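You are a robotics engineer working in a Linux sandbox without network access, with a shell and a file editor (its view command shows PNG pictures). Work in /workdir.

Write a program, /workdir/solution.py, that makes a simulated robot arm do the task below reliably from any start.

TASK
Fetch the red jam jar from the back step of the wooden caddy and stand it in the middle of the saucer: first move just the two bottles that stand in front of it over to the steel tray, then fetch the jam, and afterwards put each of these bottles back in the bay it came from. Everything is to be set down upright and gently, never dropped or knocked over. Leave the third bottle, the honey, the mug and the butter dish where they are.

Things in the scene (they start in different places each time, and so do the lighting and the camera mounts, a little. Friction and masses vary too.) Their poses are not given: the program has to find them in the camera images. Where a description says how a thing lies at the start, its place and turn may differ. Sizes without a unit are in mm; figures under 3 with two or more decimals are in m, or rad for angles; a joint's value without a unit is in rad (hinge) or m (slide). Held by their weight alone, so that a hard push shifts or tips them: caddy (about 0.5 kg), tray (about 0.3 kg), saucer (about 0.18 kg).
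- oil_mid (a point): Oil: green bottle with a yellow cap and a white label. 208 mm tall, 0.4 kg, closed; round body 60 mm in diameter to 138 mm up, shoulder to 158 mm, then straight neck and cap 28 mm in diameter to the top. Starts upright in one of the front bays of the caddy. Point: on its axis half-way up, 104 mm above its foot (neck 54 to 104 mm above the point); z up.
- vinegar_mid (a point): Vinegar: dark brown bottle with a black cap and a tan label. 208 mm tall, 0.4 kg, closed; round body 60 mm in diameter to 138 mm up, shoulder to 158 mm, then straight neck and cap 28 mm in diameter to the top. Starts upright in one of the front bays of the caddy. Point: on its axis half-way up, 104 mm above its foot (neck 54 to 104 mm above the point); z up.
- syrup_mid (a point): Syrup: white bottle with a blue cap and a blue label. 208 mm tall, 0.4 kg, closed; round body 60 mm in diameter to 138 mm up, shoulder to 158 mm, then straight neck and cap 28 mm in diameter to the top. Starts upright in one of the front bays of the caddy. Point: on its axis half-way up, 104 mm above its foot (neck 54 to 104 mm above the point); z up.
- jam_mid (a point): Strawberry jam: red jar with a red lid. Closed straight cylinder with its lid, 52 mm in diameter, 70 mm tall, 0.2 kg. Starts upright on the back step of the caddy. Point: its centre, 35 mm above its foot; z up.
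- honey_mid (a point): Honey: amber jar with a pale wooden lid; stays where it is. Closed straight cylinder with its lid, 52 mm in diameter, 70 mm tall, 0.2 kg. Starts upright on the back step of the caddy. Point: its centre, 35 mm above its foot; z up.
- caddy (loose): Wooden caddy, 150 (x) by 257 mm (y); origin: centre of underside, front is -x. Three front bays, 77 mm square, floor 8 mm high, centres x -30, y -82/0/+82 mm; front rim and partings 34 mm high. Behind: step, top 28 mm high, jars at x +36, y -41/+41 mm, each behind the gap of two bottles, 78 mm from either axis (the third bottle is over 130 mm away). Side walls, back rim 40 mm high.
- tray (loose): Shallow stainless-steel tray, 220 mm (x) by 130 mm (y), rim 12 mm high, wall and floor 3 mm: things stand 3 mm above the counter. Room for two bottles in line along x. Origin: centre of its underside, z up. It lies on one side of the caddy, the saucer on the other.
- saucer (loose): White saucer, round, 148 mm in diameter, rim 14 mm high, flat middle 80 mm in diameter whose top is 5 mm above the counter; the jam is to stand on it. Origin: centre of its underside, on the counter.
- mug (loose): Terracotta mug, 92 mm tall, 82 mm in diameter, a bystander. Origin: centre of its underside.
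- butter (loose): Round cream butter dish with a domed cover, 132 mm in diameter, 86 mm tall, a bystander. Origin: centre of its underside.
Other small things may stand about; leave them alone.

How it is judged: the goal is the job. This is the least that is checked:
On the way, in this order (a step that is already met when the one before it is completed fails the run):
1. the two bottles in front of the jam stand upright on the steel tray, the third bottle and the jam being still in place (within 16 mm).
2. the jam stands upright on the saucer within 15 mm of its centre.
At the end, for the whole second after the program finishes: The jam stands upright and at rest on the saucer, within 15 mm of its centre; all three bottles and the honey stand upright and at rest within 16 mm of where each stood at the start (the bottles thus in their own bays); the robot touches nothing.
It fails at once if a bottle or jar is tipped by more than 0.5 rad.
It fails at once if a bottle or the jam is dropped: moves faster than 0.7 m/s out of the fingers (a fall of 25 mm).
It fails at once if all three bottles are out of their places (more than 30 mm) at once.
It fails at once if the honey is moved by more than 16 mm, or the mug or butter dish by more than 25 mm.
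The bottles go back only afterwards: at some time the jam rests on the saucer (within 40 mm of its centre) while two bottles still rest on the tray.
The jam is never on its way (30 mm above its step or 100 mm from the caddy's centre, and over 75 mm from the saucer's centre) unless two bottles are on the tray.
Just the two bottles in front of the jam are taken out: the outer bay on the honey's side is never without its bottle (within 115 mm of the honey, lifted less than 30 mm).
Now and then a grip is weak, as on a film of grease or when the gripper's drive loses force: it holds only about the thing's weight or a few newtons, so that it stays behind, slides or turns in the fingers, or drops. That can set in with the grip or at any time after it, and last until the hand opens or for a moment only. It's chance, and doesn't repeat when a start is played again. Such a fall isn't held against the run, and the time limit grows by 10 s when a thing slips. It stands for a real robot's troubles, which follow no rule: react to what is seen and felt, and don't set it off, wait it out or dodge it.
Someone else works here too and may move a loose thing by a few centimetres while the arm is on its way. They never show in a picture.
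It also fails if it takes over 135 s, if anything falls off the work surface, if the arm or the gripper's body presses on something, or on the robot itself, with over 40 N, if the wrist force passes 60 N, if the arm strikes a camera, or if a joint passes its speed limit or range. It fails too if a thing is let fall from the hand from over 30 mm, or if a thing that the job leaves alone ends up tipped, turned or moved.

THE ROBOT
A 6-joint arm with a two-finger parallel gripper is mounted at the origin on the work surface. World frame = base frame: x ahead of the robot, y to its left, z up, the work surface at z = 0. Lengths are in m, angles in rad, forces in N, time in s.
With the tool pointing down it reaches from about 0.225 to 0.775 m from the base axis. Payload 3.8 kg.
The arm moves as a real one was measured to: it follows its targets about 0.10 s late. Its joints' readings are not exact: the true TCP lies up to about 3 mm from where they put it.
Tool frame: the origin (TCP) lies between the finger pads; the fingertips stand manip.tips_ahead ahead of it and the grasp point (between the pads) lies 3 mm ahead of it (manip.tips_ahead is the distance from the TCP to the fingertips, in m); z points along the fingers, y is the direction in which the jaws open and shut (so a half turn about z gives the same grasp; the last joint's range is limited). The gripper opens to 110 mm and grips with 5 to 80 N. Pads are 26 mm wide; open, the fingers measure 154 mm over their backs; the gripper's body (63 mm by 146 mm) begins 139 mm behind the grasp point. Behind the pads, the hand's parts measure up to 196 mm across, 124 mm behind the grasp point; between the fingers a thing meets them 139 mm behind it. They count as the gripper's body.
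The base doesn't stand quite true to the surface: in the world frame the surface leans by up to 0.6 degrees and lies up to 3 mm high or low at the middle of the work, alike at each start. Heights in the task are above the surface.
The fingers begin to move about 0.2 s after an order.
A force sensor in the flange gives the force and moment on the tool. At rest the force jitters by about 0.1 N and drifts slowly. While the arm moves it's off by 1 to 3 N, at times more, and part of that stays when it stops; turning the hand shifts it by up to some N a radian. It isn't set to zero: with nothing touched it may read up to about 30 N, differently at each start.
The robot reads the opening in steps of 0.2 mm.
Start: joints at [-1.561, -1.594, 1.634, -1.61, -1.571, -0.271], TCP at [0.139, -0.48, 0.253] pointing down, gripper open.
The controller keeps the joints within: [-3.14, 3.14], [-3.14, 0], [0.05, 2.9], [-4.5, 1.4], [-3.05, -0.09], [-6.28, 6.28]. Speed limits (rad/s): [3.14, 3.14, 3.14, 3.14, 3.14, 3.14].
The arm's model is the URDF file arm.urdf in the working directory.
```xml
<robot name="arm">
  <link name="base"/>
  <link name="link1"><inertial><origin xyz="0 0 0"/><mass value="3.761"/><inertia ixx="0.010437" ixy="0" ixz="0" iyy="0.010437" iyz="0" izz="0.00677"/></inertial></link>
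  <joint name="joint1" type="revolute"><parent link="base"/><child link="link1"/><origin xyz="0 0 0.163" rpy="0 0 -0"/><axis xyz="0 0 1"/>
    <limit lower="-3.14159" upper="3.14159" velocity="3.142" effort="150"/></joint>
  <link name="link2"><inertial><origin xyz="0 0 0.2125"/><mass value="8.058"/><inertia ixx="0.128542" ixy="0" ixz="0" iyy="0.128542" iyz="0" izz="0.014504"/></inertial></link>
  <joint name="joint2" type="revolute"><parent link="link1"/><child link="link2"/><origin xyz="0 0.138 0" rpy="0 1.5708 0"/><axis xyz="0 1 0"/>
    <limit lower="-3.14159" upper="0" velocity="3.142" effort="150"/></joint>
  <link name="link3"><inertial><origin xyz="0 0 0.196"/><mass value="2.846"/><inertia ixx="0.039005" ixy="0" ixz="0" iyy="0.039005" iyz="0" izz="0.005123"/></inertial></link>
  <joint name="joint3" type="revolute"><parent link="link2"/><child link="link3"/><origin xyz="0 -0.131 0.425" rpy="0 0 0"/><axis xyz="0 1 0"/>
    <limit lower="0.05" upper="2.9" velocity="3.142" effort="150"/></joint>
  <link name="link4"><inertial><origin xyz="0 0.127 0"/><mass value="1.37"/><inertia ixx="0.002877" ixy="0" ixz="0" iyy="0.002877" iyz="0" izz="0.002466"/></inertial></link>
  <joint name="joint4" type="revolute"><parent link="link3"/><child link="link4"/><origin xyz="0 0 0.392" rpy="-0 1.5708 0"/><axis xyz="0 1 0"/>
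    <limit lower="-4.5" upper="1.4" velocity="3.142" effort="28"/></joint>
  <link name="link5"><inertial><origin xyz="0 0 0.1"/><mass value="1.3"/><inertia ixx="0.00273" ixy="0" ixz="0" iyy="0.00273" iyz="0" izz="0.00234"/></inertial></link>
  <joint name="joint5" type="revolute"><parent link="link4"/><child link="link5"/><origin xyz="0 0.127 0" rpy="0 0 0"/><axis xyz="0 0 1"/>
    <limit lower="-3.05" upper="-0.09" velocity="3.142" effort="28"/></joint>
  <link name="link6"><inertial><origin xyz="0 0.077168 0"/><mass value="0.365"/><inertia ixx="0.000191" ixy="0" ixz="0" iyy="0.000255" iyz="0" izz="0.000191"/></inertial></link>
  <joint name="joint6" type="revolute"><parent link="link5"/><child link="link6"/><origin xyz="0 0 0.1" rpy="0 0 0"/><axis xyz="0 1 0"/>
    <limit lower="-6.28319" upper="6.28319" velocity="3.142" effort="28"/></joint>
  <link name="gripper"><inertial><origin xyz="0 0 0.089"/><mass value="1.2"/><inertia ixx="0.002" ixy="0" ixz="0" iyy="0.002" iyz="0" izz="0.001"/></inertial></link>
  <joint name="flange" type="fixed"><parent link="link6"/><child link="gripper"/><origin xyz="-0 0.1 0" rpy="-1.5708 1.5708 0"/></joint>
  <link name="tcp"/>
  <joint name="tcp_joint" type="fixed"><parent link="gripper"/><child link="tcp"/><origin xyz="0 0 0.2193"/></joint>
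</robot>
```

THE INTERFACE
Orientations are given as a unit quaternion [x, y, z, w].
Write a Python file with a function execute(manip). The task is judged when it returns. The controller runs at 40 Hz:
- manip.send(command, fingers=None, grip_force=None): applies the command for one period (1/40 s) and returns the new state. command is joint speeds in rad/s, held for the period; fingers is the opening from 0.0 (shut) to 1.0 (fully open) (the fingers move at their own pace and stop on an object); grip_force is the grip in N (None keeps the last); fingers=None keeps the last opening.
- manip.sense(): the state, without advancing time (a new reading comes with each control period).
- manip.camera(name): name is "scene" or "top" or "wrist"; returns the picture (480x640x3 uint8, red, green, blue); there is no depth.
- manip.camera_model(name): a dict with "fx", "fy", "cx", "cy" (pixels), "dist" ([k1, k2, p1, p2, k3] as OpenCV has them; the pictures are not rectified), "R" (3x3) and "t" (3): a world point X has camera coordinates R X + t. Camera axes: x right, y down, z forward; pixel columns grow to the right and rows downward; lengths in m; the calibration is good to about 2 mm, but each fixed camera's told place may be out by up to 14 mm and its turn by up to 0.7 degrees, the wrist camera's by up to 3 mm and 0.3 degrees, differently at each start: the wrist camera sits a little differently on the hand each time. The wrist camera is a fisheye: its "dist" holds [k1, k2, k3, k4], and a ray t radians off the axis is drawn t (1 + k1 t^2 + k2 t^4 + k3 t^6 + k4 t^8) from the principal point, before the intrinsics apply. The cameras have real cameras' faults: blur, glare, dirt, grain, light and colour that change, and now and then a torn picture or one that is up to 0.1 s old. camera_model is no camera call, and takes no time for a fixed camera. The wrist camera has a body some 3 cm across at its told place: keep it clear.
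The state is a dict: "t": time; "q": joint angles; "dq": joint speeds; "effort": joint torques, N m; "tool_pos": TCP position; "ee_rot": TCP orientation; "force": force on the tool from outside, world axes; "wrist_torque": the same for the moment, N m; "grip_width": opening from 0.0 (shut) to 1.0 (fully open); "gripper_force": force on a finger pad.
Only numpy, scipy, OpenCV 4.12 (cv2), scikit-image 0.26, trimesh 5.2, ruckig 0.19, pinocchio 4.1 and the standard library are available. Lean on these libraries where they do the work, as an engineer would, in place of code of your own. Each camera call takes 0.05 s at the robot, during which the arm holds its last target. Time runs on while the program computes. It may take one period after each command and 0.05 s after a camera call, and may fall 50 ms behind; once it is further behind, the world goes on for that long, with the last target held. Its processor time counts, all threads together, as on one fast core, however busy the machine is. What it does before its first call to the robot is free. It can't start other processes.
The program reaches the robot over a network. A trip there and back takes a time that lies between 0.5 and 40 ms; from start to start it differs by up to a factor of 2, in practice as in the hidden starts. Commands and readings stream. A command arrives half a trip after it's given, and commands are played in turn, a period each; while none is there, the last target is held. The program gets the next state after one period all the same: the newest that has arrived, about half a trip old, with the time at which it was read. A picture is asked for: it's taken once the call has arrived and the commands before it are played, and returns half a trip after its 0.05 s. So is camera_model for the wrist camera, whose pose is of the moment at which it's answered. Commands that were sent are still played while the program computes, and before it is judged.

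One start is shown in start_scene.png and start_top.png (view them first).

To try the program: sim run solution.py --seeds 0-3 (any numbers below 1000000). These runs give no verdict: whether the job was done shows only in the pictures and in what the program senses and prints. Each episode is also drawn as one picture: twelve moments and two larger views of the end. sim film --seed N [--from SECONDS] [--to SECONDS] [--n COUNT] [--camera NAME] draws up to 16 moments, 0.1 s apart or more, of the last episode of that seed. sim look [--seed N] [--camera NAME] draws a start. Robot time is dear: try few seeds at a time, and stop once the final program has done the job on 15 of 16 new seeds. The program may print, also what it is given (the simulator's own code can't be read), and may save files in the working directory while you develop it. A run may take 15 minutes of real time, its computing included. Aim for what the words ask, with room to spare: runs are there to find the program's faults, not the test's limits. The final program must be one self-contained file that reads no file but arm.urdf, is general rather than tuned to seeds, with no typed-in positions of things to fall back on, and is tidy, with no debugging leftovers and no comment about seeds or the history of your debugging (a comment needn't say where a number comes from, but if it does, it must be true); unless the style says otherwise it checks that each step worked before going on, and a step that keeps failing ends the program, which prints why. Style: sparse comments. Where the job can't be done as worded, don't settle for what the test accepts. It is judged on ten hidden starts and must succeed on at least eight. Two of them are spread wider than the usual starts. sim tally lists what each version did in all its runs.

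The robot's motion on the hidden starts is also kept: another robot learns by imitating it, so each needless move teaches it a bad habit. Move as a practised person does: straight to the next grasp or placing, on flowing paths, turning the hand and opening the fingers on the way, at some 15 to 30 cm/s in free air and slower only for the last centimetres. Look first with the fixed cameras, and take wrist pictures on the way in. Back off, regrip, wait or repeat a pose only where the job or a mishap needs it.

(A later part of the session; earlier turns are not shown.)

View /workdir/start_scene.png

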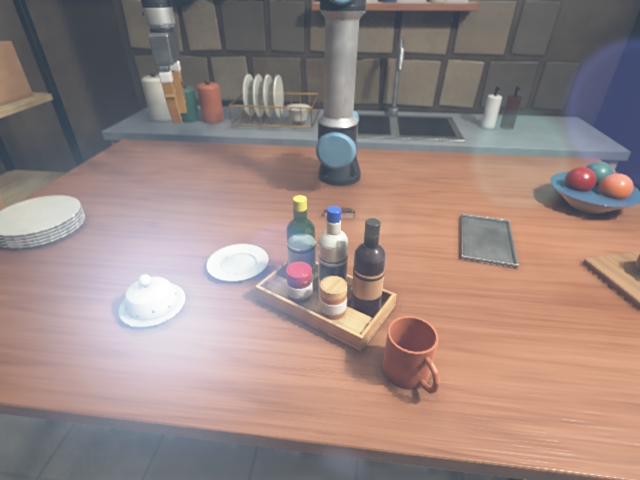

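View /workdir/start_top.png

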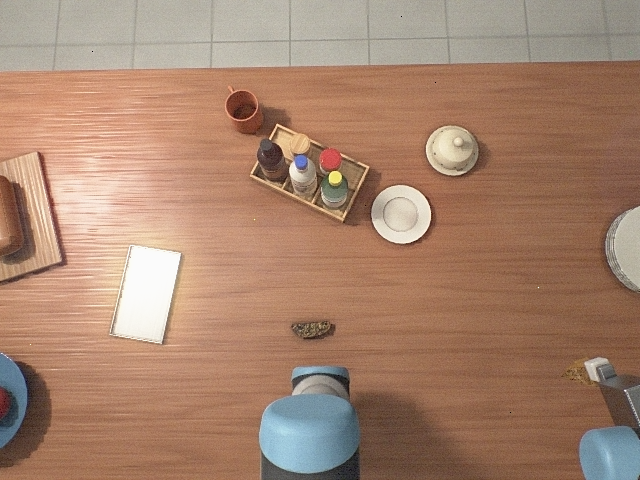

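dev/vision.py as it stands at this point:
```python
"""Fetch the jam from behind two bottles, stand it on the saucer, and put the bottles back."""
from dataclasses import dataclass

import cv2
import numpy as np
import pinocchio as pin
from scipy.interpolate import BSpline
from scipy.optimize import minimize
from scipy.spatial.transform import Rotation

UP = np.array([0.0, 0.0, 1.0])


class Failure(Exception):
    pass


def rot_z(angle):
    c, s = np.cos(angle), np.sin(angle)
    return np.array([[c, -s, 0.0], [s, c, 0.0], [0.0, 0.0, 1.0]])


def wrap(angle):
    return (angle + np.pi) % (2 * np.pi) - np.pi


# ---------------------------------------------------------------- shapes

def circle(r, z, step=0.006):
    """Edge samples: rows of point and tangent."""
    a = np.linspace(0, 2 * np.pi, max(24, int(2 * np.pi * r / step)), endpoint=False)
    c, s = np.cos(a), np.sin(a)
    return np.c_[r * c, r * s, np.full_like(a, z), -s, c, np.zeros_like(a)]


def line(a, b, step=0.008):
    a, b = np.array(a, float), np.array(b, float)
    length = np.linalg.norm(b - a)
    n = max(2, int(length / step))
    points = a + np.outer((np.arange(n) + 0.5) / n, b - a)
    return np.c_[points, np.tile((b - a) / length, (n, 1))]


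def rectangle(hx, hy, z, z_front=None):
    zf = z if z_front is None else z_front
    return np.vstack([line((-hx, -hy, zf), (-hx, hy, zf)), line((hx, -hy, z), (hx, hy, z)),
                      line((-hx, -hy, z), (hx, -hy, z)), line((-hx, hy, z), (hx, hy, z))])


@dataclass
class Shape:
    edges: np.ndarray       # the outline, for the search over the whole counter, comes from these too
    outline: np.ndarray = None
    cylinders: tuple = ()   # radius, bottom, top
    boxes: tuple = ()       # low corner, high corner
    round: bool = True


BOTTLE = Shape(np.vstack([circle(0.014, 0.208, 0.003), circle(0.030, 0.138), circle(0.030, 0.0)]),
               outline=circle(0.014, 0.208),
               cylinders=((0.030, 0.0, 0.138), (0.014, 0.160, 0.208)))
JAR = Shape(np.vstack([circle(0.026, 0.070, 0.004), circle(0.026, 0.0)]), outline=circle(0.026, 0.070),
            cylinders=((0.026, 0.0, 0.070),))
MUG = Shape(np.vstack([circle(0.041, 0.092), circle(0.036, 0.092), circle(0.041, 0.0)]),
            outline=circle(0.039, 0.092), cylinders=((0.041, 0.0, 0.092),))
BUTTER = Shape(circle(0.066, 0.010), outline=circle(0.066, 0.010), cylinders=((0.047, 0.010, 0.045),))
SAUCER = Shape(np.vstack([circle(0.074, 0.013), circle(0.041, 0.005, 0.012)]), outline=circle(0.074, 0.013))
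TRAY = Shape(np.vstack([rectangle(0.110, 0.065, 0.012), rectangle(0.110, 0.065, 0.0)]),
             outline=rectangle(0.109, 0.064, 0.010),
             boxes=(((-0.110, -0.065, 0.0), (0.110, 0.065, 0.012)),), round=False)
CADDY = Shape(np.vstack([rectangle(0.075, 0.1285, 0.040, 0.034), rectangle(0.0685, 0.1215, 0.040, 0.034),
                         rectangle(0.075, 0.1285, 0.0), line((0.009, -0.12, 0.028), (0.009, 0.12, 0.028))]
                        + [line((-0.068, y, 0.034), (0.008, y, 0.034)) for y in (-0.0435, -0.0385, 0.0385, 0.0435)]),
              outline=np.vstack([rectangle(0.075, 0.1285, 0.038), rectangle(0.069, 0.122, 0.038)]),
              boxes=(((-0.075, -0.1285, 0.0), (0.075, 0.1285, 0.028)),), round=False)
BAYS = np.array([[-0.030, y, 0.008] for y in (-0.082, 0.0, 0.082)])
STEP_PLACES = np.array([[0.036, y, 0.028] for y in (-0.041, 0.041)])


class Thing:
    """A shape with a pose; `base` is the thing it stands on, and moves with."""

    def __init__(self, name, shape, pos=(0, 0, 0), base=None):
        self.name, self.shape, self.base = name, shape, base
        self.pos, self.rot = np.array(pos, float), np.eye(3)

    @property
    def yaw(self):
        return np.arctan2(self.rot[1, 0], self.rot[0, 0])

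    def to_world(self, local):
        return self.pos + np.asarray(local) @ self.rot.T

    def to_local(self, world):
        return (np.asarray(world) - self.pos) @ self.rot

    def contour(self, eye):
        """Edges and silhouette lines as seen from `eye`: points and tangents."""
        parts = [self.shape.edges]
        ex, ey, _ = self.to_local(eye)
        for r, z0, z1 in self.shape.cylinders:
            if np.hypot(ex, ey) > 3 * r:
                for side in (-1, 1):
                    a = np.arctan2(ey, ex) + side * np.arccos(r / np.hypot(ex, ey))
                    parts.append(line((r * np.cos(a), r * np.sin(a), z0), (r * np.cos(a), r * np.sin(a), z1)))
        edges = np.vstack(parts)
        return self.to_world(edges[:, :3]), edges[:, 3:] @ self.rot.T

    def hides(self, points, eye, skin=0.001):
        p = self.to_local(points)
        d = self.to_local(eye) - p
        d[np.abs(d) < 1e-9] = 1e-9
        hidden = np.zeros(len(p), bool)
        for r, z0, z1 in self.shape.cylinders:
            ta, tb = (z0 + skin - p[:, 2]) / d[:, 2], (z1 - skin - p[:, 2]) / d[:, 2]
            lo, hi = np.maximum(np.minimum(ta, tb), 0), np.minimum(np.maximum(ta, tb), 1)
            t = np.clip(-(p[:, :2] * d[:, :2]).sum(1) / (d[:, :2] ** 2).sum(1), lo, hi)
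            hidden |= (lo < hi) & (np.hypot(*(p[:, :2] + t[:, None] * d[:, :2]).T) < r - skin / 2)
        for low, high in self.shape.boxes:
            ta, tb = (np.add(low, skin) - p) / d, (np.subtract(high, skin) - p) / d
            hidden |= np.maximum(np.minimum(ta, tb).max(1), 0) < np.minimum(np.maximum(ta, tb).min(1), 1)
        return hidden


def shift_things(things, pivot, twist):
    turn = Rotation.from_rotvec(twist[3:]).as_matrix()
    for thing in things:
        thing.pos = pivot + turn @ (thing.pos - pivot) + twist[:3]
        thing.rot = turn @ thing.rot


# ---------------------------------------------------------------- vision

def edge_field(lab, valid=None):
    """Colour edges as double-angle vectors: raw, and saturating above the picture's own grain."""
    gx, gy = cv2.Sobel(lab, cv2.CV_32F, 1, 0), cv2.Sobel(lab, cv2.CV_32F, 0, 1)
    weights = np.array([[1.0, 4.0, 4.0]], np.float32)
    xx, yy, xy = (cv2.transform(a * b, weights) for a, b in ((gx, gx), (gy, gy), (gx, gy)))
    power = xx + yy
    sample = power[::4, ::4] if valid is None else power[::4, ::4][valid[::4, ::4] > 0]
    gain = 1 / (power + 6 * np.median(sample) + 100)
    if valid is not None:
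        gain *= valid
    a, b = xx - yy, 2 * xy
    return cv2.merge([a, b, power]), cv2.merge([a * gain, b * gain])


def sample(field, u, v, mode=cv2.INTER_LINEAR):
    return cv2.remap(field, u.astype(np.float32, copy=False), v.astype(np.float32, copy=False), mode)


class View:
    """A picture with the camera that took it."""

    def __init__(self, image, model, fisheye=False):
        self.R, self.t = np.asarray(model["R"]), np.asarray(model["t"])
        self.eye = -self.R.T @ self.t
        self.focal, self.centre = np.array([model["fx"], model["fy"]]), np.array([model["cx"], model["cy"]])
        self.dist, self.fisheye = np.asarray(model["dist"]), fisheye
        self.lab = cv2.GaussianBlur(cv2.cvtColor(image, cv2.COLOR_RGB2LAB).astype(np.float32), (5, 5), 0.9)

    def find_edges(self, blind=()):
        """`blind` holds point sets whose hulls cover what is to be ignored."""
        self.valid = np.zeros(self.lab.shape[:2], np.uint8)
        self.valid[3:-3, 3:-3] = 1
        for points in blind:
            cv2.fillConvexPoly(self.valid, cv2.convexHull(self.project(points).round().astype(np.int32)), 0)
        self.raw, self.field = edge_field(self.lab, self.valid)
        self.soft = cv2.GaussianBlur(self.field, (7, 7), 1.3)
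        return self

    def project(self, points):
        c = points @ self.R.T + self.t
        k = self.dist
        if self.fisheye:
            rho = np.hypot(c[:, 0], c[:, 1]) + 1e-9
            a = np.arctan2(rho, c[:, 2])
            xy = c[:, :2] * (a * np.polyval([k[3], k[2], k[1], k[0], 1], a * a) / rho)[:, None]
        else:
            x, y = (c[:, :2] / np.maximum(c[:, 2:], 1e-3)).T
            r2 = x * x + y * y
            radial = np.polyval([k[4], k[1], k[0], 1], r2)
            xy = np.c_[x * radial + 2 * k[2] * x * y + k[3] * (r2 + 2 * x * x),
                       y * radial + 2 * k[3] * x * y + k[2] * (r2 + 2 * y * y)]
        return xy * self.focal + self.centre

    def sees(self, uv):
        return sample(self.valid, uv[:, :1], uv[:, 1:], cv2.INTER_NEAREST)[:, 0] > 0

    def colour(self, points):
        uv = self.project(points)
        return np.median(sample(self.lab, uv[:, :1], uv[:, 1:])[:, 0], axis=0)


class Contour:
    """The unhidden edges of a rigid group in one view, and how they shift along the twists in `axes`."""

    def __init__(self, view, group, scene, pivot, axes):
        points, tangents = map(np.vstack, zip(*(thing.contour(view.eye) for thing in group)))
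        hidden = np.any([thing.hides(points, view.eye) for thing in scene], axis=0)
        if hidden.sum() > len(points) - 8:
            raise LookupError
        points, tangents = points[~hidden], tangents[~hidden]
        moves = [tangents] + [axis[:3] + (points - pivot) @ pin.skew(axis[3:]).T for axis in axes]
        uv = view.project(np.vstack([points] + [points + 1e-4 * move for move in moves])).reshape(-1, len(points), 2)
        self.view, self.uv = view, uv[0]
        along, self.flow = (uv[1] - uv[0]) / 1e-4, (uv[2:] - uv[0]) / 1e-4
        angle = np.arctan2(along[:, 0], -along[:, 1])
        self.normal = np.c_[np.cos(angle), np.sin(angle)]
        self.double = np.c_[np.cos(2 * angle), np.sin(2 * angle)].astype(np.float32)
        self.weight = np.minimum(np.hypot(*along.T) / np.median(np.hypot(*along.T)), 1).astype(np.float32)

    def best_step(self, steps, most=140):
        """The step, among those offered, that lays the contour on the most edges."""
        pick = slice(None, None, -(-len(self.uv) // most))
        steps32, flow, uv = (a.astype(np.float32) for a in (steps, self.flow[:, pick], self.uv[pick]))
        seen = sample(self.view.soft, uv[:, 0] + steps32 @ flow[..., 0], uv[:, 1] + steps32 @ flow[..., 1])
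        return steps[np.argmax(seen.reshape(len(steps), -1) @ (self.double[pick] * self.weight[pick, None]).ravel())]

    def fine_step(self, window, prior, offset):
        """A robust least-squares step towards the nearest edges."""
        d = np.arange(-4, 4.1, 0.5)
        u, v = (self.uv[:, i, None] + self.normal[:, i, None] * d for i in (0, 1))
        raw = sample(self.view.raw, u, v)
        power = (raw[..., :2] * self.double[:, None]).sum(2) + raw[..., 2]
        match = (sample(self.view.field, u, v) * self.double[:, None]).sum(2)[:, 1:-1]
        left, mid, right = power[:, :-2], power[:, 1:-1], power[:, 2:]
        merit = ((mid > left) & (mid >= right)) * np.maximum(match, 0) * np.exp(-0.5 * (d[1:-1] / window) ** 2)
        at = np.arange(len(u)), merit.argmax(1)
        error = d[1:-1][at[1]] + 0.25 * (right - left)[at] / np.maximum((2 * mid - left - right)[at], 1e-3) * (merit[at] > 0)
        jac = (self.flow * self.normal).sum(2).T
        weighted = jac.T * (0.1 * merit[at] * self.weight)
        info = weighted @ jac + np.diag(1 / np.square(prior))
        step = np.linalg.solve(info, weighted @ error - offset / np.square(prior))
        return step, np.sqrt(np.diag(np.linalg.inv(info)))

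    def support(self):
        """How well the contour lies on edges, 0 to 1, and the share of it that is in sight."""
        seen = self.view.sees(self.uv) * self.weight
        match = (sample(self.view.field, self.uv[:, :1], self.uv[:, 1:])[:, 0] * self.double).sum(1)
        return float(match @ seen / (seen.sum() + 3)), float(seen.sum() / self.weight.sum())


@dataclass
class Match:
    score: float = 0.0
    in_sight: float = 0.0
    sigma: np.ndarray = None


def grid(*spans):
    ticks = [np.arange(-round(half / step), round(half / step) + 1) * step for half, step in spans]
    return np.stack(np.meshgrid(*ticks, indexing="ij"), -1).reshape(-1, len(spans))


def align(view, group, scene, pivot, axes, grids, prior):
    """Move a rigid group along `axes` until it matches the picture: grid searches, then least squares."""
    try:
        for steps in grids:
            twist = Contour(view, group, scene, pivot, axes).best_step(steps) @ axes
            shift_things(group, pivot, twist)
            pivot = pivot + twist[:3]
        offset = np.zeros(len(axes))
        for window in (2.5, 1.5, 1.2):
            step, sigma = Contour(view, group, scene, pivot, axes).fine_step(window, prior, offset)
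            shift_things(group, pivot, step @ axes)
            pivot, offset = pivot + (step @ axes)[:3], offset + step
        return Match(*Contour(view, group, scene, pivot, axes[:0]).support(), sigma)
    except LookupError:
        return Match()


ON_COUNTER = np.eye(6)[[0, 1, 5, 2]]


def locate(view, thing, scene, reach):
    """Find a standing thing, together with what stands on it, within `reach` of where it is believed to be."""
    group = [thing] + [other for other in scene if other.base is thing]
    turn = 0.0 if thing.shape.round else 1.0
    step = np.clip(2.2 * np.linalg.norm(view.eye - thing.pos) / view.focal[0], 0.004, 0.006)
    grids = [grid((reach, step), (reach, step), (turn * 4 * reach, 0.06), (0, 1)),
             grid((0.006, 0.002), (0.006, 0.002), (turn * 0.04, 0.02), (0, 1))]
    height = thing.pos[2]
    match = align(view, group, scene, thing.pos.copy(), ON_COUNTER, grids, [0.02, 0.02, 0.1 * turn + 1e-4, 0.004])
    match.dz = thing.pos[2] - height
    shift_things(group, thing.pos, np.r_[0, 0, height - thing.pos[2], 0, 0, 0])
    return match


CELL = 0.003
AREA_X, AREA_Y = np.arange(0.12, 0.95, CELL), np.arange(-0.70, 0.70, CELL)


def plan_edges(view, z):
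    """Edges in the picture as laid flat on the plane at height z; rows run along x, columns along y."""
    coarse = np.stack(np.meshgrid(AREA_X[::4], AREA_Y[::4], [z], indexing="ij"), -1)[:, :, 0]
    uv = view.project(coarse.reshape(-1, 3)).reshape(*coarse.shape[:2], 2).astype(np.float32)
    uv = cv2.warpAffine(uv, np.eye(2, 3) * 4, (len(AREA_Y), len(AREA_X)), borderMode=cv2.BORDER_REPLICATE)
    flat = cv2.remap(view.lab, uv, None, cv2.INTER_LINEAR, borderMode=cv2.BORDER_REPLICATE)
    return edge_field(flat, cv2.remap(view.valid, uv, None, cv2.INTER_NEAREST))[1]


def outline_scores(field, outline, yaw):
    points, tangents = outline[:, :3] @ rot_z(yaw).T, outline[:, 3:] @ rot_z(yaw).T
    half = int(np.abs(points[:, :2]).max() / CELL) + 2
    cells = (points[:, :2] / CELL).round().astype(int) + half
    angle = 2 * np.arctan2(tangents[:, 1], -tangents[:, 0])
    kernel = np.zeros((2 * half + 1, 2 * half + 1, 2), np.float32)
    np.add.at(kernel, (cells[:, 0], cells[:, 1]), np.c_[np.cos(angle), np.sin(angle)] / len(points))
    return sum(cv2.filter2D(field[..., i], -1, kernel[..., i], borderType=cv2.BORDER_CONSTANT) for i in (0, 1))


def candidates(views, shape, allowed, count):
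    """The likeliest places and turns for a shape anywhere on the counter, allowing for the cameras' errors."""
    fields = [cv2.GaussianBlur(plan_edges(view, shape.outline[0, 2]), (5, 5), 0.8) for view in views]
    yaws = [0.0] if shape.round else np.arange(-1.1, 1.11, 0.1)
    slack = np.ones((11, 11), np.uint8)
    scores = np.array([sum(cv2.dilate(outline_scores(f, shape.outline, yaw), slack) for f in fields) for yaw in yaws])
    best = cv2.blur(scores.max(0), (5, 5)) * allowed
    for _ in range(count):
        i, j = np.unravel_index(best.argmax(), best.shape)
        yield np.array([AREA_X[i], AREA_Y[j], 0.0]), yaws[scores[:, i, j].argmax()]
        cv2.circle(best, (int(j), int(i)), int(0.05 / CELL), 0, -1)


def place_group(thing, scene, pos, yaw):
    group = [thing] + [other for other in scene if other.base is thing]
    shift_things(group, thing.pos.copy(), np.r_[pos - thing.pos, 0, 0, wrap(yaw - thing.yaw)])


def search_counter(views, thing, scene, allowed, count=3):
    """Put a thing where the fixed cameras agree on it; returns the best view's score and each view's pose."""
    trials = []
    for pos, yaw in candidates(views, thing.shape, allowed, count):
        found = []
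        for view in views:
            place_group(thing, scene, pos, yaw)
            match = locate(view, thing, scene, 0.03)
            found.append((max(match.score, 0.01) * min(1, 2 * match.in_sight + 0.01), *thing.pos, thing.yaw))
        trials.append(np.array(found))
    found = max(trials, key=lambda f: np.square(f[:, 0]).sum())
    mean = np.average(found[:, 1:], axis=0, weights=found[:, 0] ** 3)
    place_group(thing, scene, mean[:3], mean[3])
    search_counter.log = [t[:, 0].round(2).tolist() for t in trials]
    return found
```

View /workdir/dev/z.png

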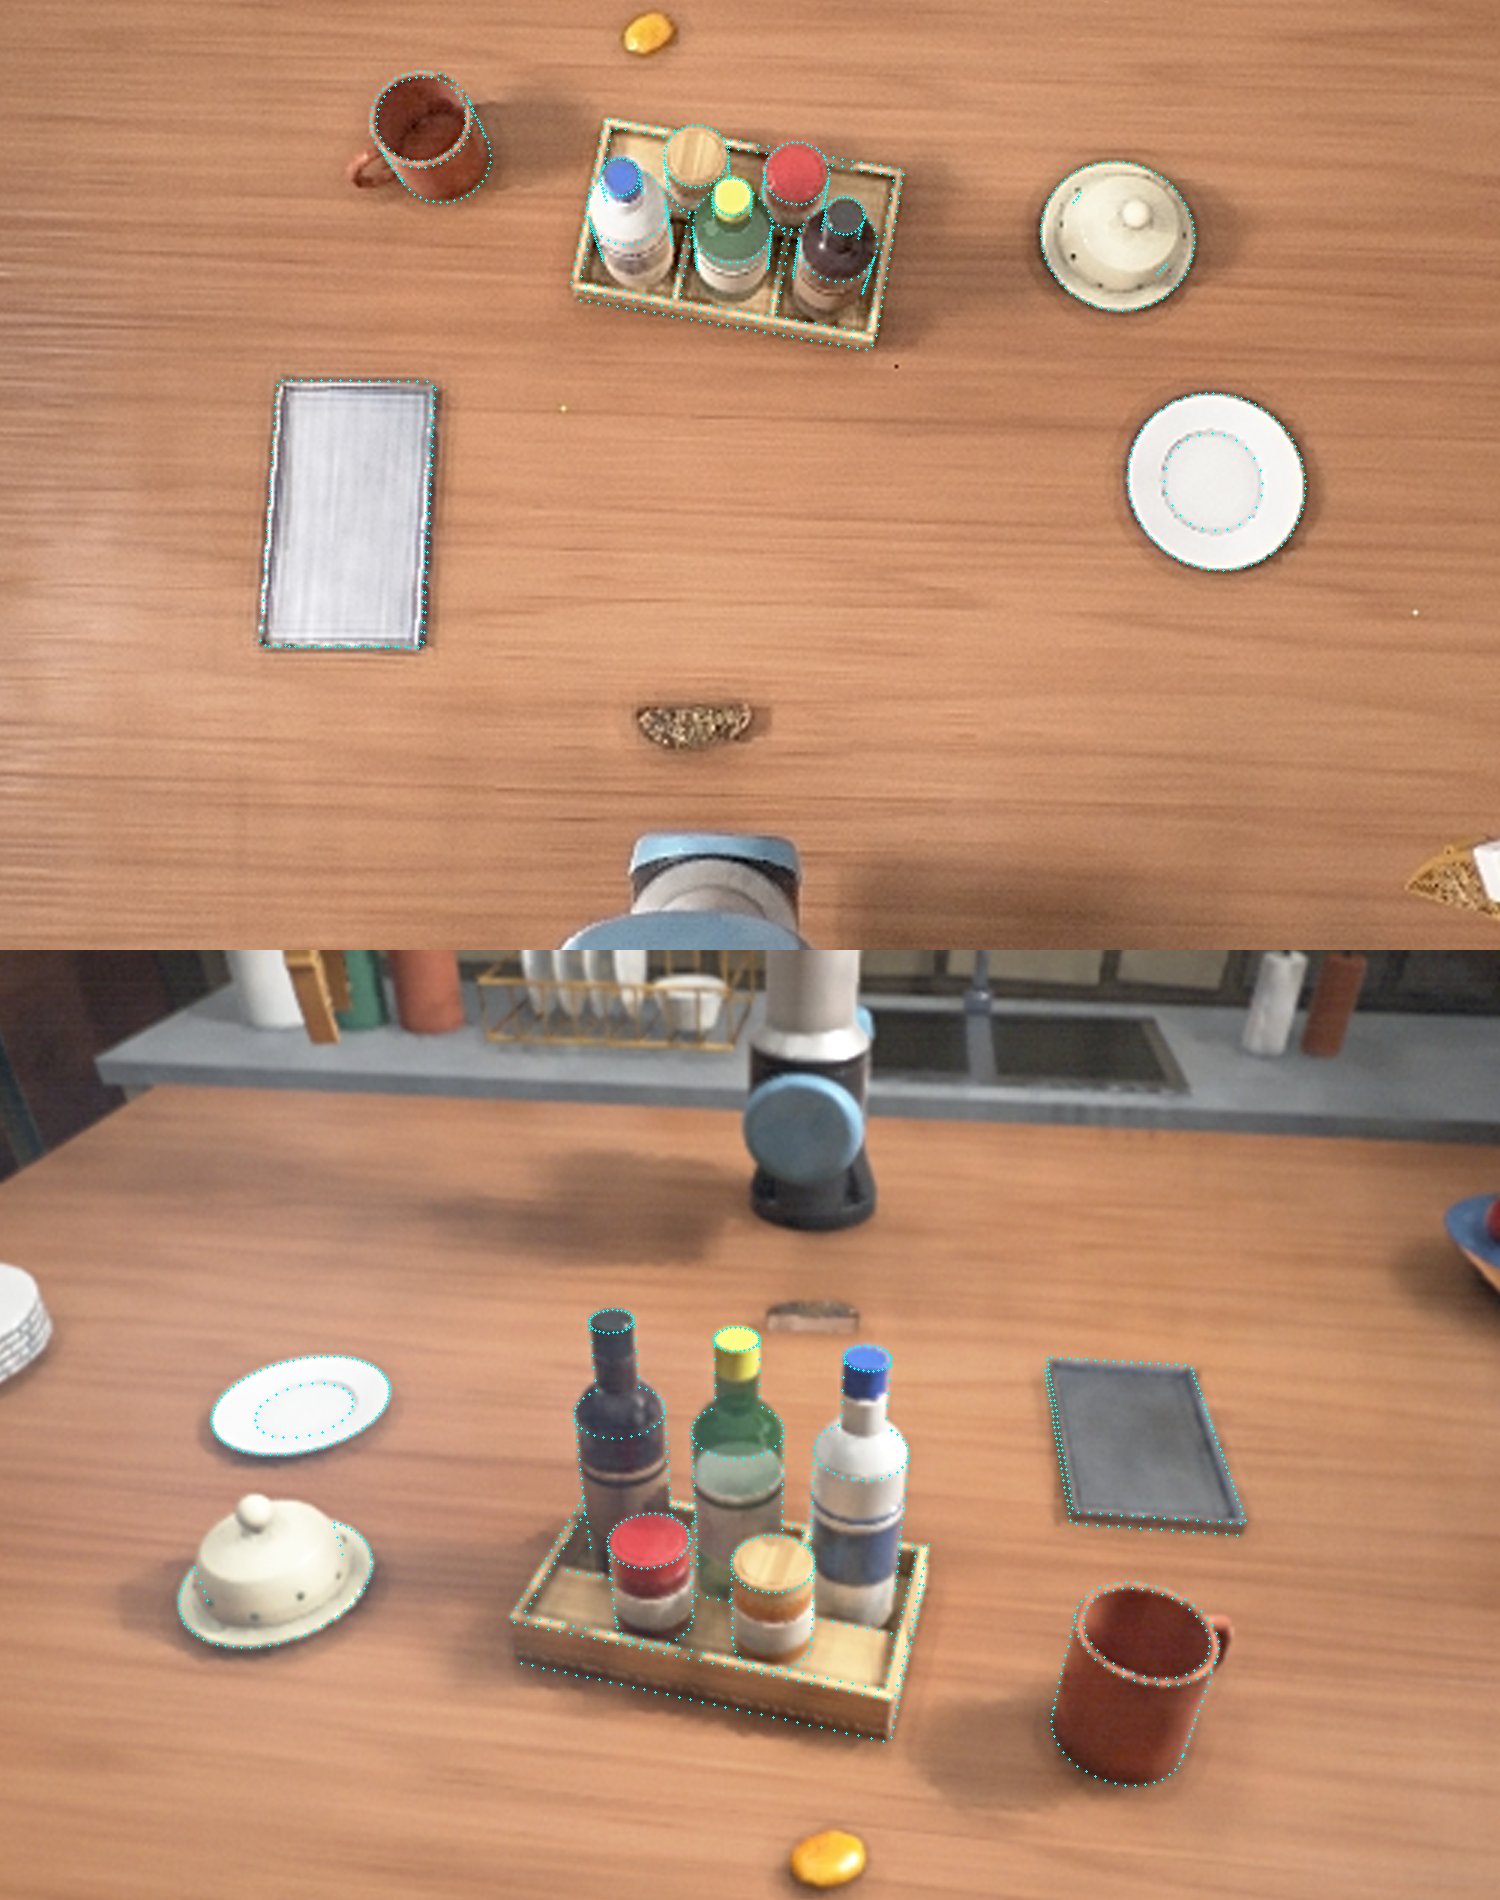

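```bash
cd /workdir; python - <<'E'
s=open('dev/vision.py').read()
s=s.replace("    search_counter.log = [t[:, 0].round(2).tolist() for t in trials]\n","")
s=s.replace("(r * np.cos(a), r * np.sin(a), z1)))","(r * np.cos(a), r * np.sin(a), z1), 0.005))")
s+='''

# ---------------------------------------------------------------- paths

DT = 1 / 40
ACCELERATION = 0.8


def arc_length(points):
    return np.r_[0, np.cumsum(np.linalg.norm(np.diff(points, axis=0), axis=1))]


def along(points, s, at):
    return np.stack([np.interp(at, s, column) for column in points.T], -1)


def resample(points, count):
    s = arc_length(points)
    return along(points, s, np.linspace(0, s[-1], count))


def ease(x):
    x = np.clip(x, 0, 1)
    return x * x * (3 - 2 * x)


def route_around(guess, centres, radii):
    """Pull a route taut while it keeps outside the given circles."""
    points = resample(np.array(guess), 24)
    first, second = (np.diff(np.eye(len(points)), n, axis=0) for n in (1, 2))
    stiffness = first.T @ first + 4 * second.T @ second

    def cost(x):
        points[1:-1] = x.reshape(-1, 2) / 100
        away = points[:, None] - centres
        distance = np.linalg.norm(away, axis=2) + 1e-9
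        inside = np.maximum(radii - distance, 0)
        slope = 2 * stiffness @ points - 6 * ((inside / distance)[..., None] * away).sum(1)
        return 1e4 * ((points * (stiffness @ points)).sum() + 3 * np.square(inside).sum()), 100 * slope[1:-1].ravel()

    cost(minimize(cost, 100 * points[1:-1].ravel(), jac=True, method="L-BFGS-B", options={"maxiter": 120}).x)
    return BSpline(np.r_[[0] * 3, np.linspace(0, 1, len(points) - 2), [1] * 3], points, 3)(np.linspace(0, 1, 200))


def flight(route, corners, rise, fall):
    """Lay a height profile, corners of (distance, z), over a route. Its first and last legs are vertical;
    `rise` and `fall` are how much of them may be rounded off."""
    corners = np.array(corners)
    lengths = np.linalg.norm(np.diff(corners, axis=0), axis=1) + 1e-9
    cuts = np.r_[min(rise, lengths[0]), np.minimum(lengths[1:-1] / 2, 0.09), min(fall, lengths[-1])] / lengths
    u = np.linspace(0, 1, 40)[:, None]
    parts = [corners[:1]]
    for i in range(1, len(corners) - 1):
        a, b, c = corners[i - 1:i + 2]
        parts.append((1 - u) ** 2 * (b + (a - b) * cuts[i - 1]) + 2 * u * (1 - u) * b + u * u * (b + (c - b) * cuts[i]))
    profile = np.vstack(parts + [corners[-1:]])
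    profile = resample(profile, int(arc_length(profile)[-1] / 0.001) + 3)
    return np.c_[along(route, arc_length(route), profile[:, 0]), profile[:, 1]]


def upper_hull(points):
    hull = []
    for p in points:
        while len(hull) > 1 and np.linalg.det([hull[-1] - hull[-2], p - hull[-2]]) > -1e-9:
            hull.pop()
        hull.append(p)
    return hull


class Path:
    """Tool poses (x, y, z, yaw) about 1 mm apart, run through as fast as their limits and bends allow."""

    def __init__(self, points, yaws, limits):
        self.poses = np.c_[points, np.broadcast_to(yaws, len(points))]
        self.limits = np.broadcast_to(limits, len(points)).copy()
        self.index = np.arange(len(points))
        self.at, self.speed = 0.0, 0.0
        self.retime()

    def retime(self):
        self.s = arc_length(self.poses[:, :3]) + 1e-9 * self.index
        heading = np.gradient(self.poses[:, :3], self.s, axis=0)
        bend = uniform_filter1d(np.linalg.norm(np.gradient(heading, self.s, axis=0), axis=1), 7)
        turn = np.abs(np.gradient(self.poses[:, 3], self.s))
        squared = np.min([self.limits ** 2, 1.2 * ACCELERATION / (np.abs(bend) + 1e-6), (1.8 / (turn + 1e-6)) ** 2], axis=0)
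        squared[-1] = 0.01 ** 2
        braking = 2 * ACCELERATION * self.s
        self.allowed = np.sqrt(np.minimum.accumulate((squared + braking)[::-1])[::-1] - braking)

    @property
    def done(self):
        return self.at >= self.index[-1]

    def advance(self):
        s = np.interp(self.at, self.index, self.s)
        allowed = np.interp(s + self.speed * DT / 2, self.s, self.allowed)
        self.speed = np.clip(allowed, self.speed - 3 * ACCELERATION * DT, self.speed + ACCELERATION * DT)
        self.at = np.interp(s + self.speed * DT, self.s, self.index)
        return along(self.poses, self.index, self.at)

    def bend(self, shift, by):
        """Shift the rest of the path, wholly so from index `by` on."""
        self.poses[:, :3] += np.outer(ease((self.index - self.at) / max(by - self.at, 5)), shift)
        self.retime()


# ---------------------------------------------------------------- arm

def tool_down(yaw):
    """The tool pointing down, its jaws moving along the direction `yaw`."""
    return rot_z(yaw) @ np.array([[0.0, 1.0, 0.0], [1.0, 0.0, 0.0], [0.0, 0.0, -1.0]])


def corners_of(*spans):
    return np.array(list(itertools.product(*spans)), float)


class Arm:
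    STROKE = 0.110

    def __init__(self, manip):
        self.manip = manip
        self.model = pin.buildModelFromUrdf("arm.urdf")
        self.data, self.tcp = self.model.createData(), self.model.getFrameId("tcp")
        self.state = manip.sense()
        self.q = np.array(self.state["q"])
        pos, rot = self.tool()
        self.pose = np.r_[pos, np.arctan2(rot[1, 1], rot[0, 1])]
        self.opening = self.STROKE
        self.forces = deque([np.array(self.state["force"])], maxlen=12)
        self.lens = manip.camera_model("wrist")
        self.mount = np.asarray(self.lens["R"]) @ rot, np.asarray(self.lens["R"]) @ pos + self.lens["t"]

    def tool(self):
        return np.array(self.state["tool_pos"]), Rotation.from_quat(self.state["ee_rot"]).as_matrix()

    @property
    def width(self):
        return self.state["grip_width"] * self.STROKE

    def force(self, count=2):
        return np.mean(list(self.forces)[-count:], axis=0)

    def solve(self, pose):
        q, goal = self.q.copy(), pin.SE3(tool_down(pose[3]), np.array(pose[:3]))
        for _ in range(8):
            jac = pin.computeFrameJacobian(self.model, self.data, q, self.tcp, pin.LOCAL)
            error = pin.log6(pin.updateFramePlacement(self.model, self.data, self.tcp).actInv(goal)).vector
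            if np.abs(error).max() < 2e-5:
                if np.all((q > self.model.lowerPositionLimit + 0.03) & (q < self.model.upperPositionLimit - 0.03)):
                    return q
                break
            q += np.linalg.solve(jac.T @ jac + 1e-7 * np.eye(6), jac.T @ error)
        raise Failure(f"{np.round(pose[:3], 3)} is out of reach")

    def step(self, pose=None):
        if pose is not None:
            self.pose = np.array(pose)
        speeds = (self.solve(self.pose) - self.q) / DT
        speeds /= max(1.0, np.abs(speeds).max() / 2.4)
        self.q += speeds * DT
        self.state = self.manip.send(speeds, fingers=self.opening / self.STROKE, grip_force=GRIP_FORCE)
        self.forces.append(np.array(self.state["force"]))

    def wait(self, seconds, until=lambda: False):
        for _ in range(round(seconds / DT)):
            if until():
                return True
            self.step()
        return until()

    def halt(self):
        """Stop where the arm really is, rather than where its target has run ahead to."""
        self.step(np.r_[self.state["tool_pos"], self.pose[3]])

    def hand_parts(self):
        """Convex pieces of the hand, in the tool frame."""
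        inner = self.width / 2 - 0.002
        parts = [corners_of((-0.036, 0.036), (-0.11, 0.11), (-0.122, -0.16))]
        for side in (-1, 1):
            tip = corners_of((-0.016, 0.016), side * (inner + np.array([0, 0.010])), (0.027,))
            root = corners_of((-0.017, 0.017), side * (inner + np.array([0, 0.052])), (-0.075, -0.125))
            parts.append(np.vstack([tip, root]))
        return parts

    def wrist_view(self):
        image = self.manip.camera("wrist")
        self.state = self.manip.sense()
        pos, rot = self.tool()
        turn = self.mount[0] @ rot.T
        view = View(image, dict(self.lens, R=turn, t=self.mount[1] - turn @ pos), fisheye=True)
        view.tool = pos, rot
        return view.find_edges([pos + part @ rot.T for part in self.hand_parts()])

    def fixed_view(self, name):
        view = View(self.manip.camera(name), self.manip.camera_model(name))
        pos, rot = self.tool()
        return view.find_edges([pos + part @ rot.T for part in self.hand_parts()])


# ---------------------------------------------------------------- the job

GRIP_FORCE = 22.0
CARRY_HEIGHT = 0.062
GOOD = 0.33


def height(thing):
    return max(top for _, _, top in thing.shape.cylinders)


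class Job:
    def __init__(self, manip):
        self.arm = Arm(manip)
        self.tips = manip.tips_ahead
        self.held = None
        self.survey()

    def survey(self):
        views = [self.arm.fixed_view(name) for name in ("top", "scene")]
        self.caddy, self.tray, self.saucer = Thing("caddy", CADDY), Thing("tray", TRAY), Thing("saucer", SAUCER)
        self.bottles = [Thing("bottle", BOTTLE, bay, self.caddy) for bay in BAYS]
        jars = [Thing("jar", JAR, place, self.caddy) for place in STEP_PLACES]
        self.scene = self.bottles + jars
        x, y = np.meshgrid(AREA_X, AREA_Y, indexing="ij")
        free = (np.hypot(x, y) > 0.22) & (np.hypot(x, y) < 0.92)
        for thing in (self.caddy, self.tray, self.saucer, Thing("butter", BUTTER), Thing("mug", MUG)):
            self.scene.append(thing)
            found = search_counter(views, thing, self.scene, free, 2)
            free &= np.hypot(x - thing.pos[0], y - thing.pos[1]) > 0.11
        redness = np.zeros(2)
        for view in views:
            locate(view, self.caddy, self.scene, 0.03)
            redness += [view.colour(jar.to_world(circle(0.015, 0.07)[:, :3]))[1] for jar in jars]
        side = int(redness.argmax())
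        self.jam = jars[side]
        self.jam.name = "jam"
        self.in_the_way = sorted((side, side + 1), key=lambda i: np.linalg.norm(self.bottles[i].pos - self.tray.pos))
        self.yaw = self.caddy.yaw + (0 if side else np.pi)
        trace("survey", redness, [(t.name, t.pos.round(3)) for t in self.scene])

    def hold_at(self, pos, rot):
        self.held.pos, self.held.rot = pos + rot @ self.grip[0], rot @ self.grip[1]

    def look(self, *things):
        view = self.arm.wrist_view()
        if self.held:
            self.hold_at(*view.tool)
            pos, rot = view.tool
            axes = np.array([np.r_[rot[:, 2], 0, 0, 0], np.r_[rot[:, 1], 0, 0, 0], np.r_[0, 0, 0, rot[:, 1]]])
            grids = [grid((0.04, 0.002), (0.002, 0.002), (0.06, 0.02))]
            match = align(view, [self.held], [self.held], pos, axes, grids, [0.01, 0.003, 0.02])
            trace("held", (rot.T @ (self.held.pos - pos) - self.grip[0]).round(4), (rot.T @ self.held.rot[:, 2]).round(3), match)
            self.hold_at(*view.tool)
        for thing in things:
            before = thing.pos.copy(), thing.yaw
            match = locate(view, thing, self.scene, 0.008 if thing.base else 0.06)
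            trace("look", thing.name, thing.pos.round(4), round(thing.yaw, 3), (thing.pos - before[0]).round(4), match, getattr(match, "dz", 0))
            if match.score < GOOD:
                place_group(thing, self.scene, *before)
        snapshot(self, view)

    def run_path(self, path, looks, things, goal, gate, watch):
        aim = goal()
        looks = sorted(looks)
        while not path.done:
            self.arm.step(path.advance())
            if watch():
                return True
            if looks and path.at >= looks[0]:
                looks.pop(0)
                self.look(*things)
                path.bend(goal() - aim, gate)
                aim = goal()
        return False

    def pick(self, thing):
        arm = self.arm
        depth = 0.024
        diameter = 2 * thing.shape.cylinders[-1][0]

        def goal():
            return thing.pos + UP * (height(thing) - depth)

        start, end = arm.pose[:3].copy(), goal()
        route = np.linspace(start[:2], end[:2], 40)
        s = arc_length(route)
        floor = np.zeros(len(route))
        for other in self.scene:
            for r, _, top in other.shape.cylinders:
                near = np.linalg.norm(route - other.pos[:2], axis=1) < r + 0.085
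                floor[near] = np.maximum(floor[near], other.pos[2] + top + self.tips + 0.03)
        gate_z = end[2] + depth + self.tips + 0.008
        floor[0], floor[-1] = max(floor[0], start[2]), max(floor[-1], gate_z + 0.055)
        points = flight(route, [(0, start[2])] + upper_hull(np.c_[s, floor]) + [(s[-1], end[2])], 0.03, 0.035)
        index = np.arange(len(points))
        gate = np.flatnonzero(points[:, 2] > gate_z)[-1]
        yaws = arm.pose[3] + (self.yaw - arm.pose[3]) * ease(index / (0.8 * gate))
        path = Path(points, yaws, np.where(index > gate - 25, 0.12, 0.29))
        arm.opening = diameter + 0.032
        self.run_path(path, [max(gate - 130, 70), gate - 25], [thing.base, thing], goal, gate, lambda: False)
        arm.opening = 0.0
        arm.wait(1.5, lambda: arm.state["gripper_force"] > 0.7 * GRIP_FORCE)
        pos, rot = arm.tool()
        offset = rot.T @ (thing.pos - pos)
        trace("gripped", arm.width, offset)
        self.held, self.grip, thing.base = thing, (offset, rot.T @ thing.rot), None

    def place(self, base, spot):
        arm, thing = self.arm, self.held

        def goal():
            return base.to_world(spot) - tool_down(self.yaw) @ self.grip[0]

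        start, end = arm.pose[:3].copy(), goal()
        others = [other for other in self.scene if other.shape.cylinders and other is not thing]
        own = {id(other): 0.03 if thing.shape is BOTTLE else 0.066 if other.shape is BOTTLE else 0.04 for other in others}
        radii = np.array([other.shape.cylinders[0][0] + own[id(other)] + 0.035 for other in others])
        inner = min(start, end, key=lambda p: np.linalg.norm(p - self.caddy.pos))
        front = self.caddy.to_world([-0.15, self.caddy.to_local(inner)[1], 0])
        route = route_around([start[:2], front[:2], end[:2]], np.array([other.pos[:2] for other in others]), radii)
        length, cruise = arc_length(route)[-1], CARRY_HEIGHT + self.grip[0][2]
        rim = 0.040 if base is self.caddy else 0.020
        corners = [(0, start[2]), (0, cruise), (length, cruise), (length, end[2] - 0.012)]
        points = flight(route, corners, 0.024, CARRY_HEIGHT - rim - (0.005 if base is self.caddy else 0.015))
        index = np.arange(len(points))
        gate = np.flatnonzero(points[:, 2] > rim + self.grip[0][2])[-1]
        slow = len(points) - 12 - 7
        path = Path(points, self.yaw, np.select([index > slow, index > gate - 20], [0.025, 0.09], 0.23))
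        rest = []

        def touched():
            if path.at < slow:
                rest[:] = [arm.force(6)[2]]
            return arm.force(1)[2] - rest[0] > 3.5

        hit = self.run_path(path, [35, gate - 140, gate - 22], [base], goal, gate, touched)
        arm.halt()
        trace("touch", hit, arm.tool()[0] - goal())
        self.hold_at(*arm.tool())
        thing.pos[2], thing.rot, thing.base, self.held = spot[2], np.eye(3), base, None
        width = arm.width
        arm.opening = 2 * thing.shape.cylinders[-1][0] + 0.032
        arm.wait(1.5, lambda: arm.width > width + 0.012)

    def run(self):
        near = np.sign(self.tray.to_local(self.caddy.pos)[0])
        for bay, end in zip(self.in_the_way, (-near, near)):
            self.pick(self.bottles[bay])
            self.place(self.tray, [0.05 * end, 0, 0.003])
        self.pick(self.jam)
        self.place(self.saucer, [0, 0, 0.005])
        for bay in self.in_the_way[::-1]:
            self.pick(self.bottles[bay])
            self.place(self.caddy, BAYS[bay])
        path = Path(np.linspace(self.arm.pose[:3], self.arm.pose[:3] + 0.08 * UP, 80), self.yaw, 0.2)
        while not path.done:
            self.arm.step(path.advance())
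        self.look(self.caddy, *self.bottles)


def execute(manip):
    cv2.setNumThreads(1)
    cv2.cvtColor(np.zeros((2, 2, 3), np.uint8), cv2.COLOR_RGB2LAB)
    try:
        Job(manip).run()
    except Failure as reason:
        print(f"Stopped: {reason}")
'''
s=s.replace("from dataclasses import dataclass\n","import itertools\nfrom collections import deque\nfrom dataclasses import dataclass\n").replace("from scipy.optimize","from scipy.ndimage import uniform_filter1d\nfrom scipy.optimize")
open('dev/v1.py','w').write(s)
E
cat > dev/rec.py <<'E'


# ---- recorder
import pickle, time as _time
LOG = dict(states=[], pics=[], text=[], snaps=[])
class Rec:
    def __init__(s, m): s.m = m; s.tips_ahead = m.tips_ahead; s.t = 0
    def sense(s):
        st = s.m.sense(); s.t = st['t']; LOG['states'].append(dict(st, cmd=None)); return st
    def send(s, c, fingers=None, grip_force=None):
        st = s.m.send(c, fingers=fingers, grip_force=grip_force); s.t = st['t']
        LOG['states'].append(dict(st, cmd=np.array(c), fingers=fingers)); return st
    def camera(s, n):
        im = s.m.camera(n); LOG['pics'].append((n, s.t, len(LOG['states']), im)); return im
    def camera_model(s, n):
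        LOG[n] = s.m.camera_model(n); return LOG[n]
def trace(*a):
    LOG['text'].append('%.2f ' % REC.t + ' '.join(str(x) for x in a))
def snapshot(job, view):
    LOG['snaps'].append(dict(pic=len(LOG['pics']) - 1, R=view.R, t=view.t, valid=np.packbits(view.valid), tool=view.tool,
        held=job.held and job.scene.index(job.held),
        scene=[(t.name, t.pos.copy(), t.rot.copy(), t.base and job.scene.index(t.base)) for t in job.scene]))
_execute = execute
def execute(manip):
    global REC
    np.set_printoptions(precision=4, suppress=True, linewidth=200)
    REC = Rec(manip)
    try:
        _execute(REC)
    finally:
        name = '%.4f' % abs(LOG['top']['t'][0] + LOG['top']['t'][1])
        pickle.dump(LOG, open('/workdir/data/r%s.pkl' % name, 'wb'))
        open('/workdir/data/r%s.txt' % name, 'w').write('\n'.join(LOG['text']) + '\n')
        print('log', name)
E
cat dev/v1.py dev/rec.py > dev/run.py; time sim run dev/run.py --seeds 10; cat data/r*.txt
```

```text
seed 10: ran (2.55 s, 1.13 s of it while the program computed)
  peaks (forces smoothed over 0.04 s; joint_speed as a share of its limit): {'wrist_N': 0.04, 'joint_speed': 0.0}
  printed:
    Stopped: [ 0.139 -0.48   0.253] is out of reach
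    log 0.5048
1 run
0.00 survey [356.9583 265.1515] [('bottle', array([ 0.646, -0.067,  0.008])), ('bottle', array([0.658, 0.014, 0.008])), ('bottle', array([0.669, 0.095, 0.008])), ('jam', array([ 0.717, -0.036,  0.028])), ('jar', array([0.729, 0.045, 0.028])), ('caddy', array([0.687, 0.009, 0.   ])), ('tray', array([0.441, 0.32 , 0.   ])), ('saucer', array([ 0.484, -0.401,  0.   ])), ('butter', array([ 0.694, -0.325,  0.   ])), ('mug', array([0.753, 0.264, 0.   ]))]

real	0m5.411s
user	0m0.032s
sys	0m0.004s
```

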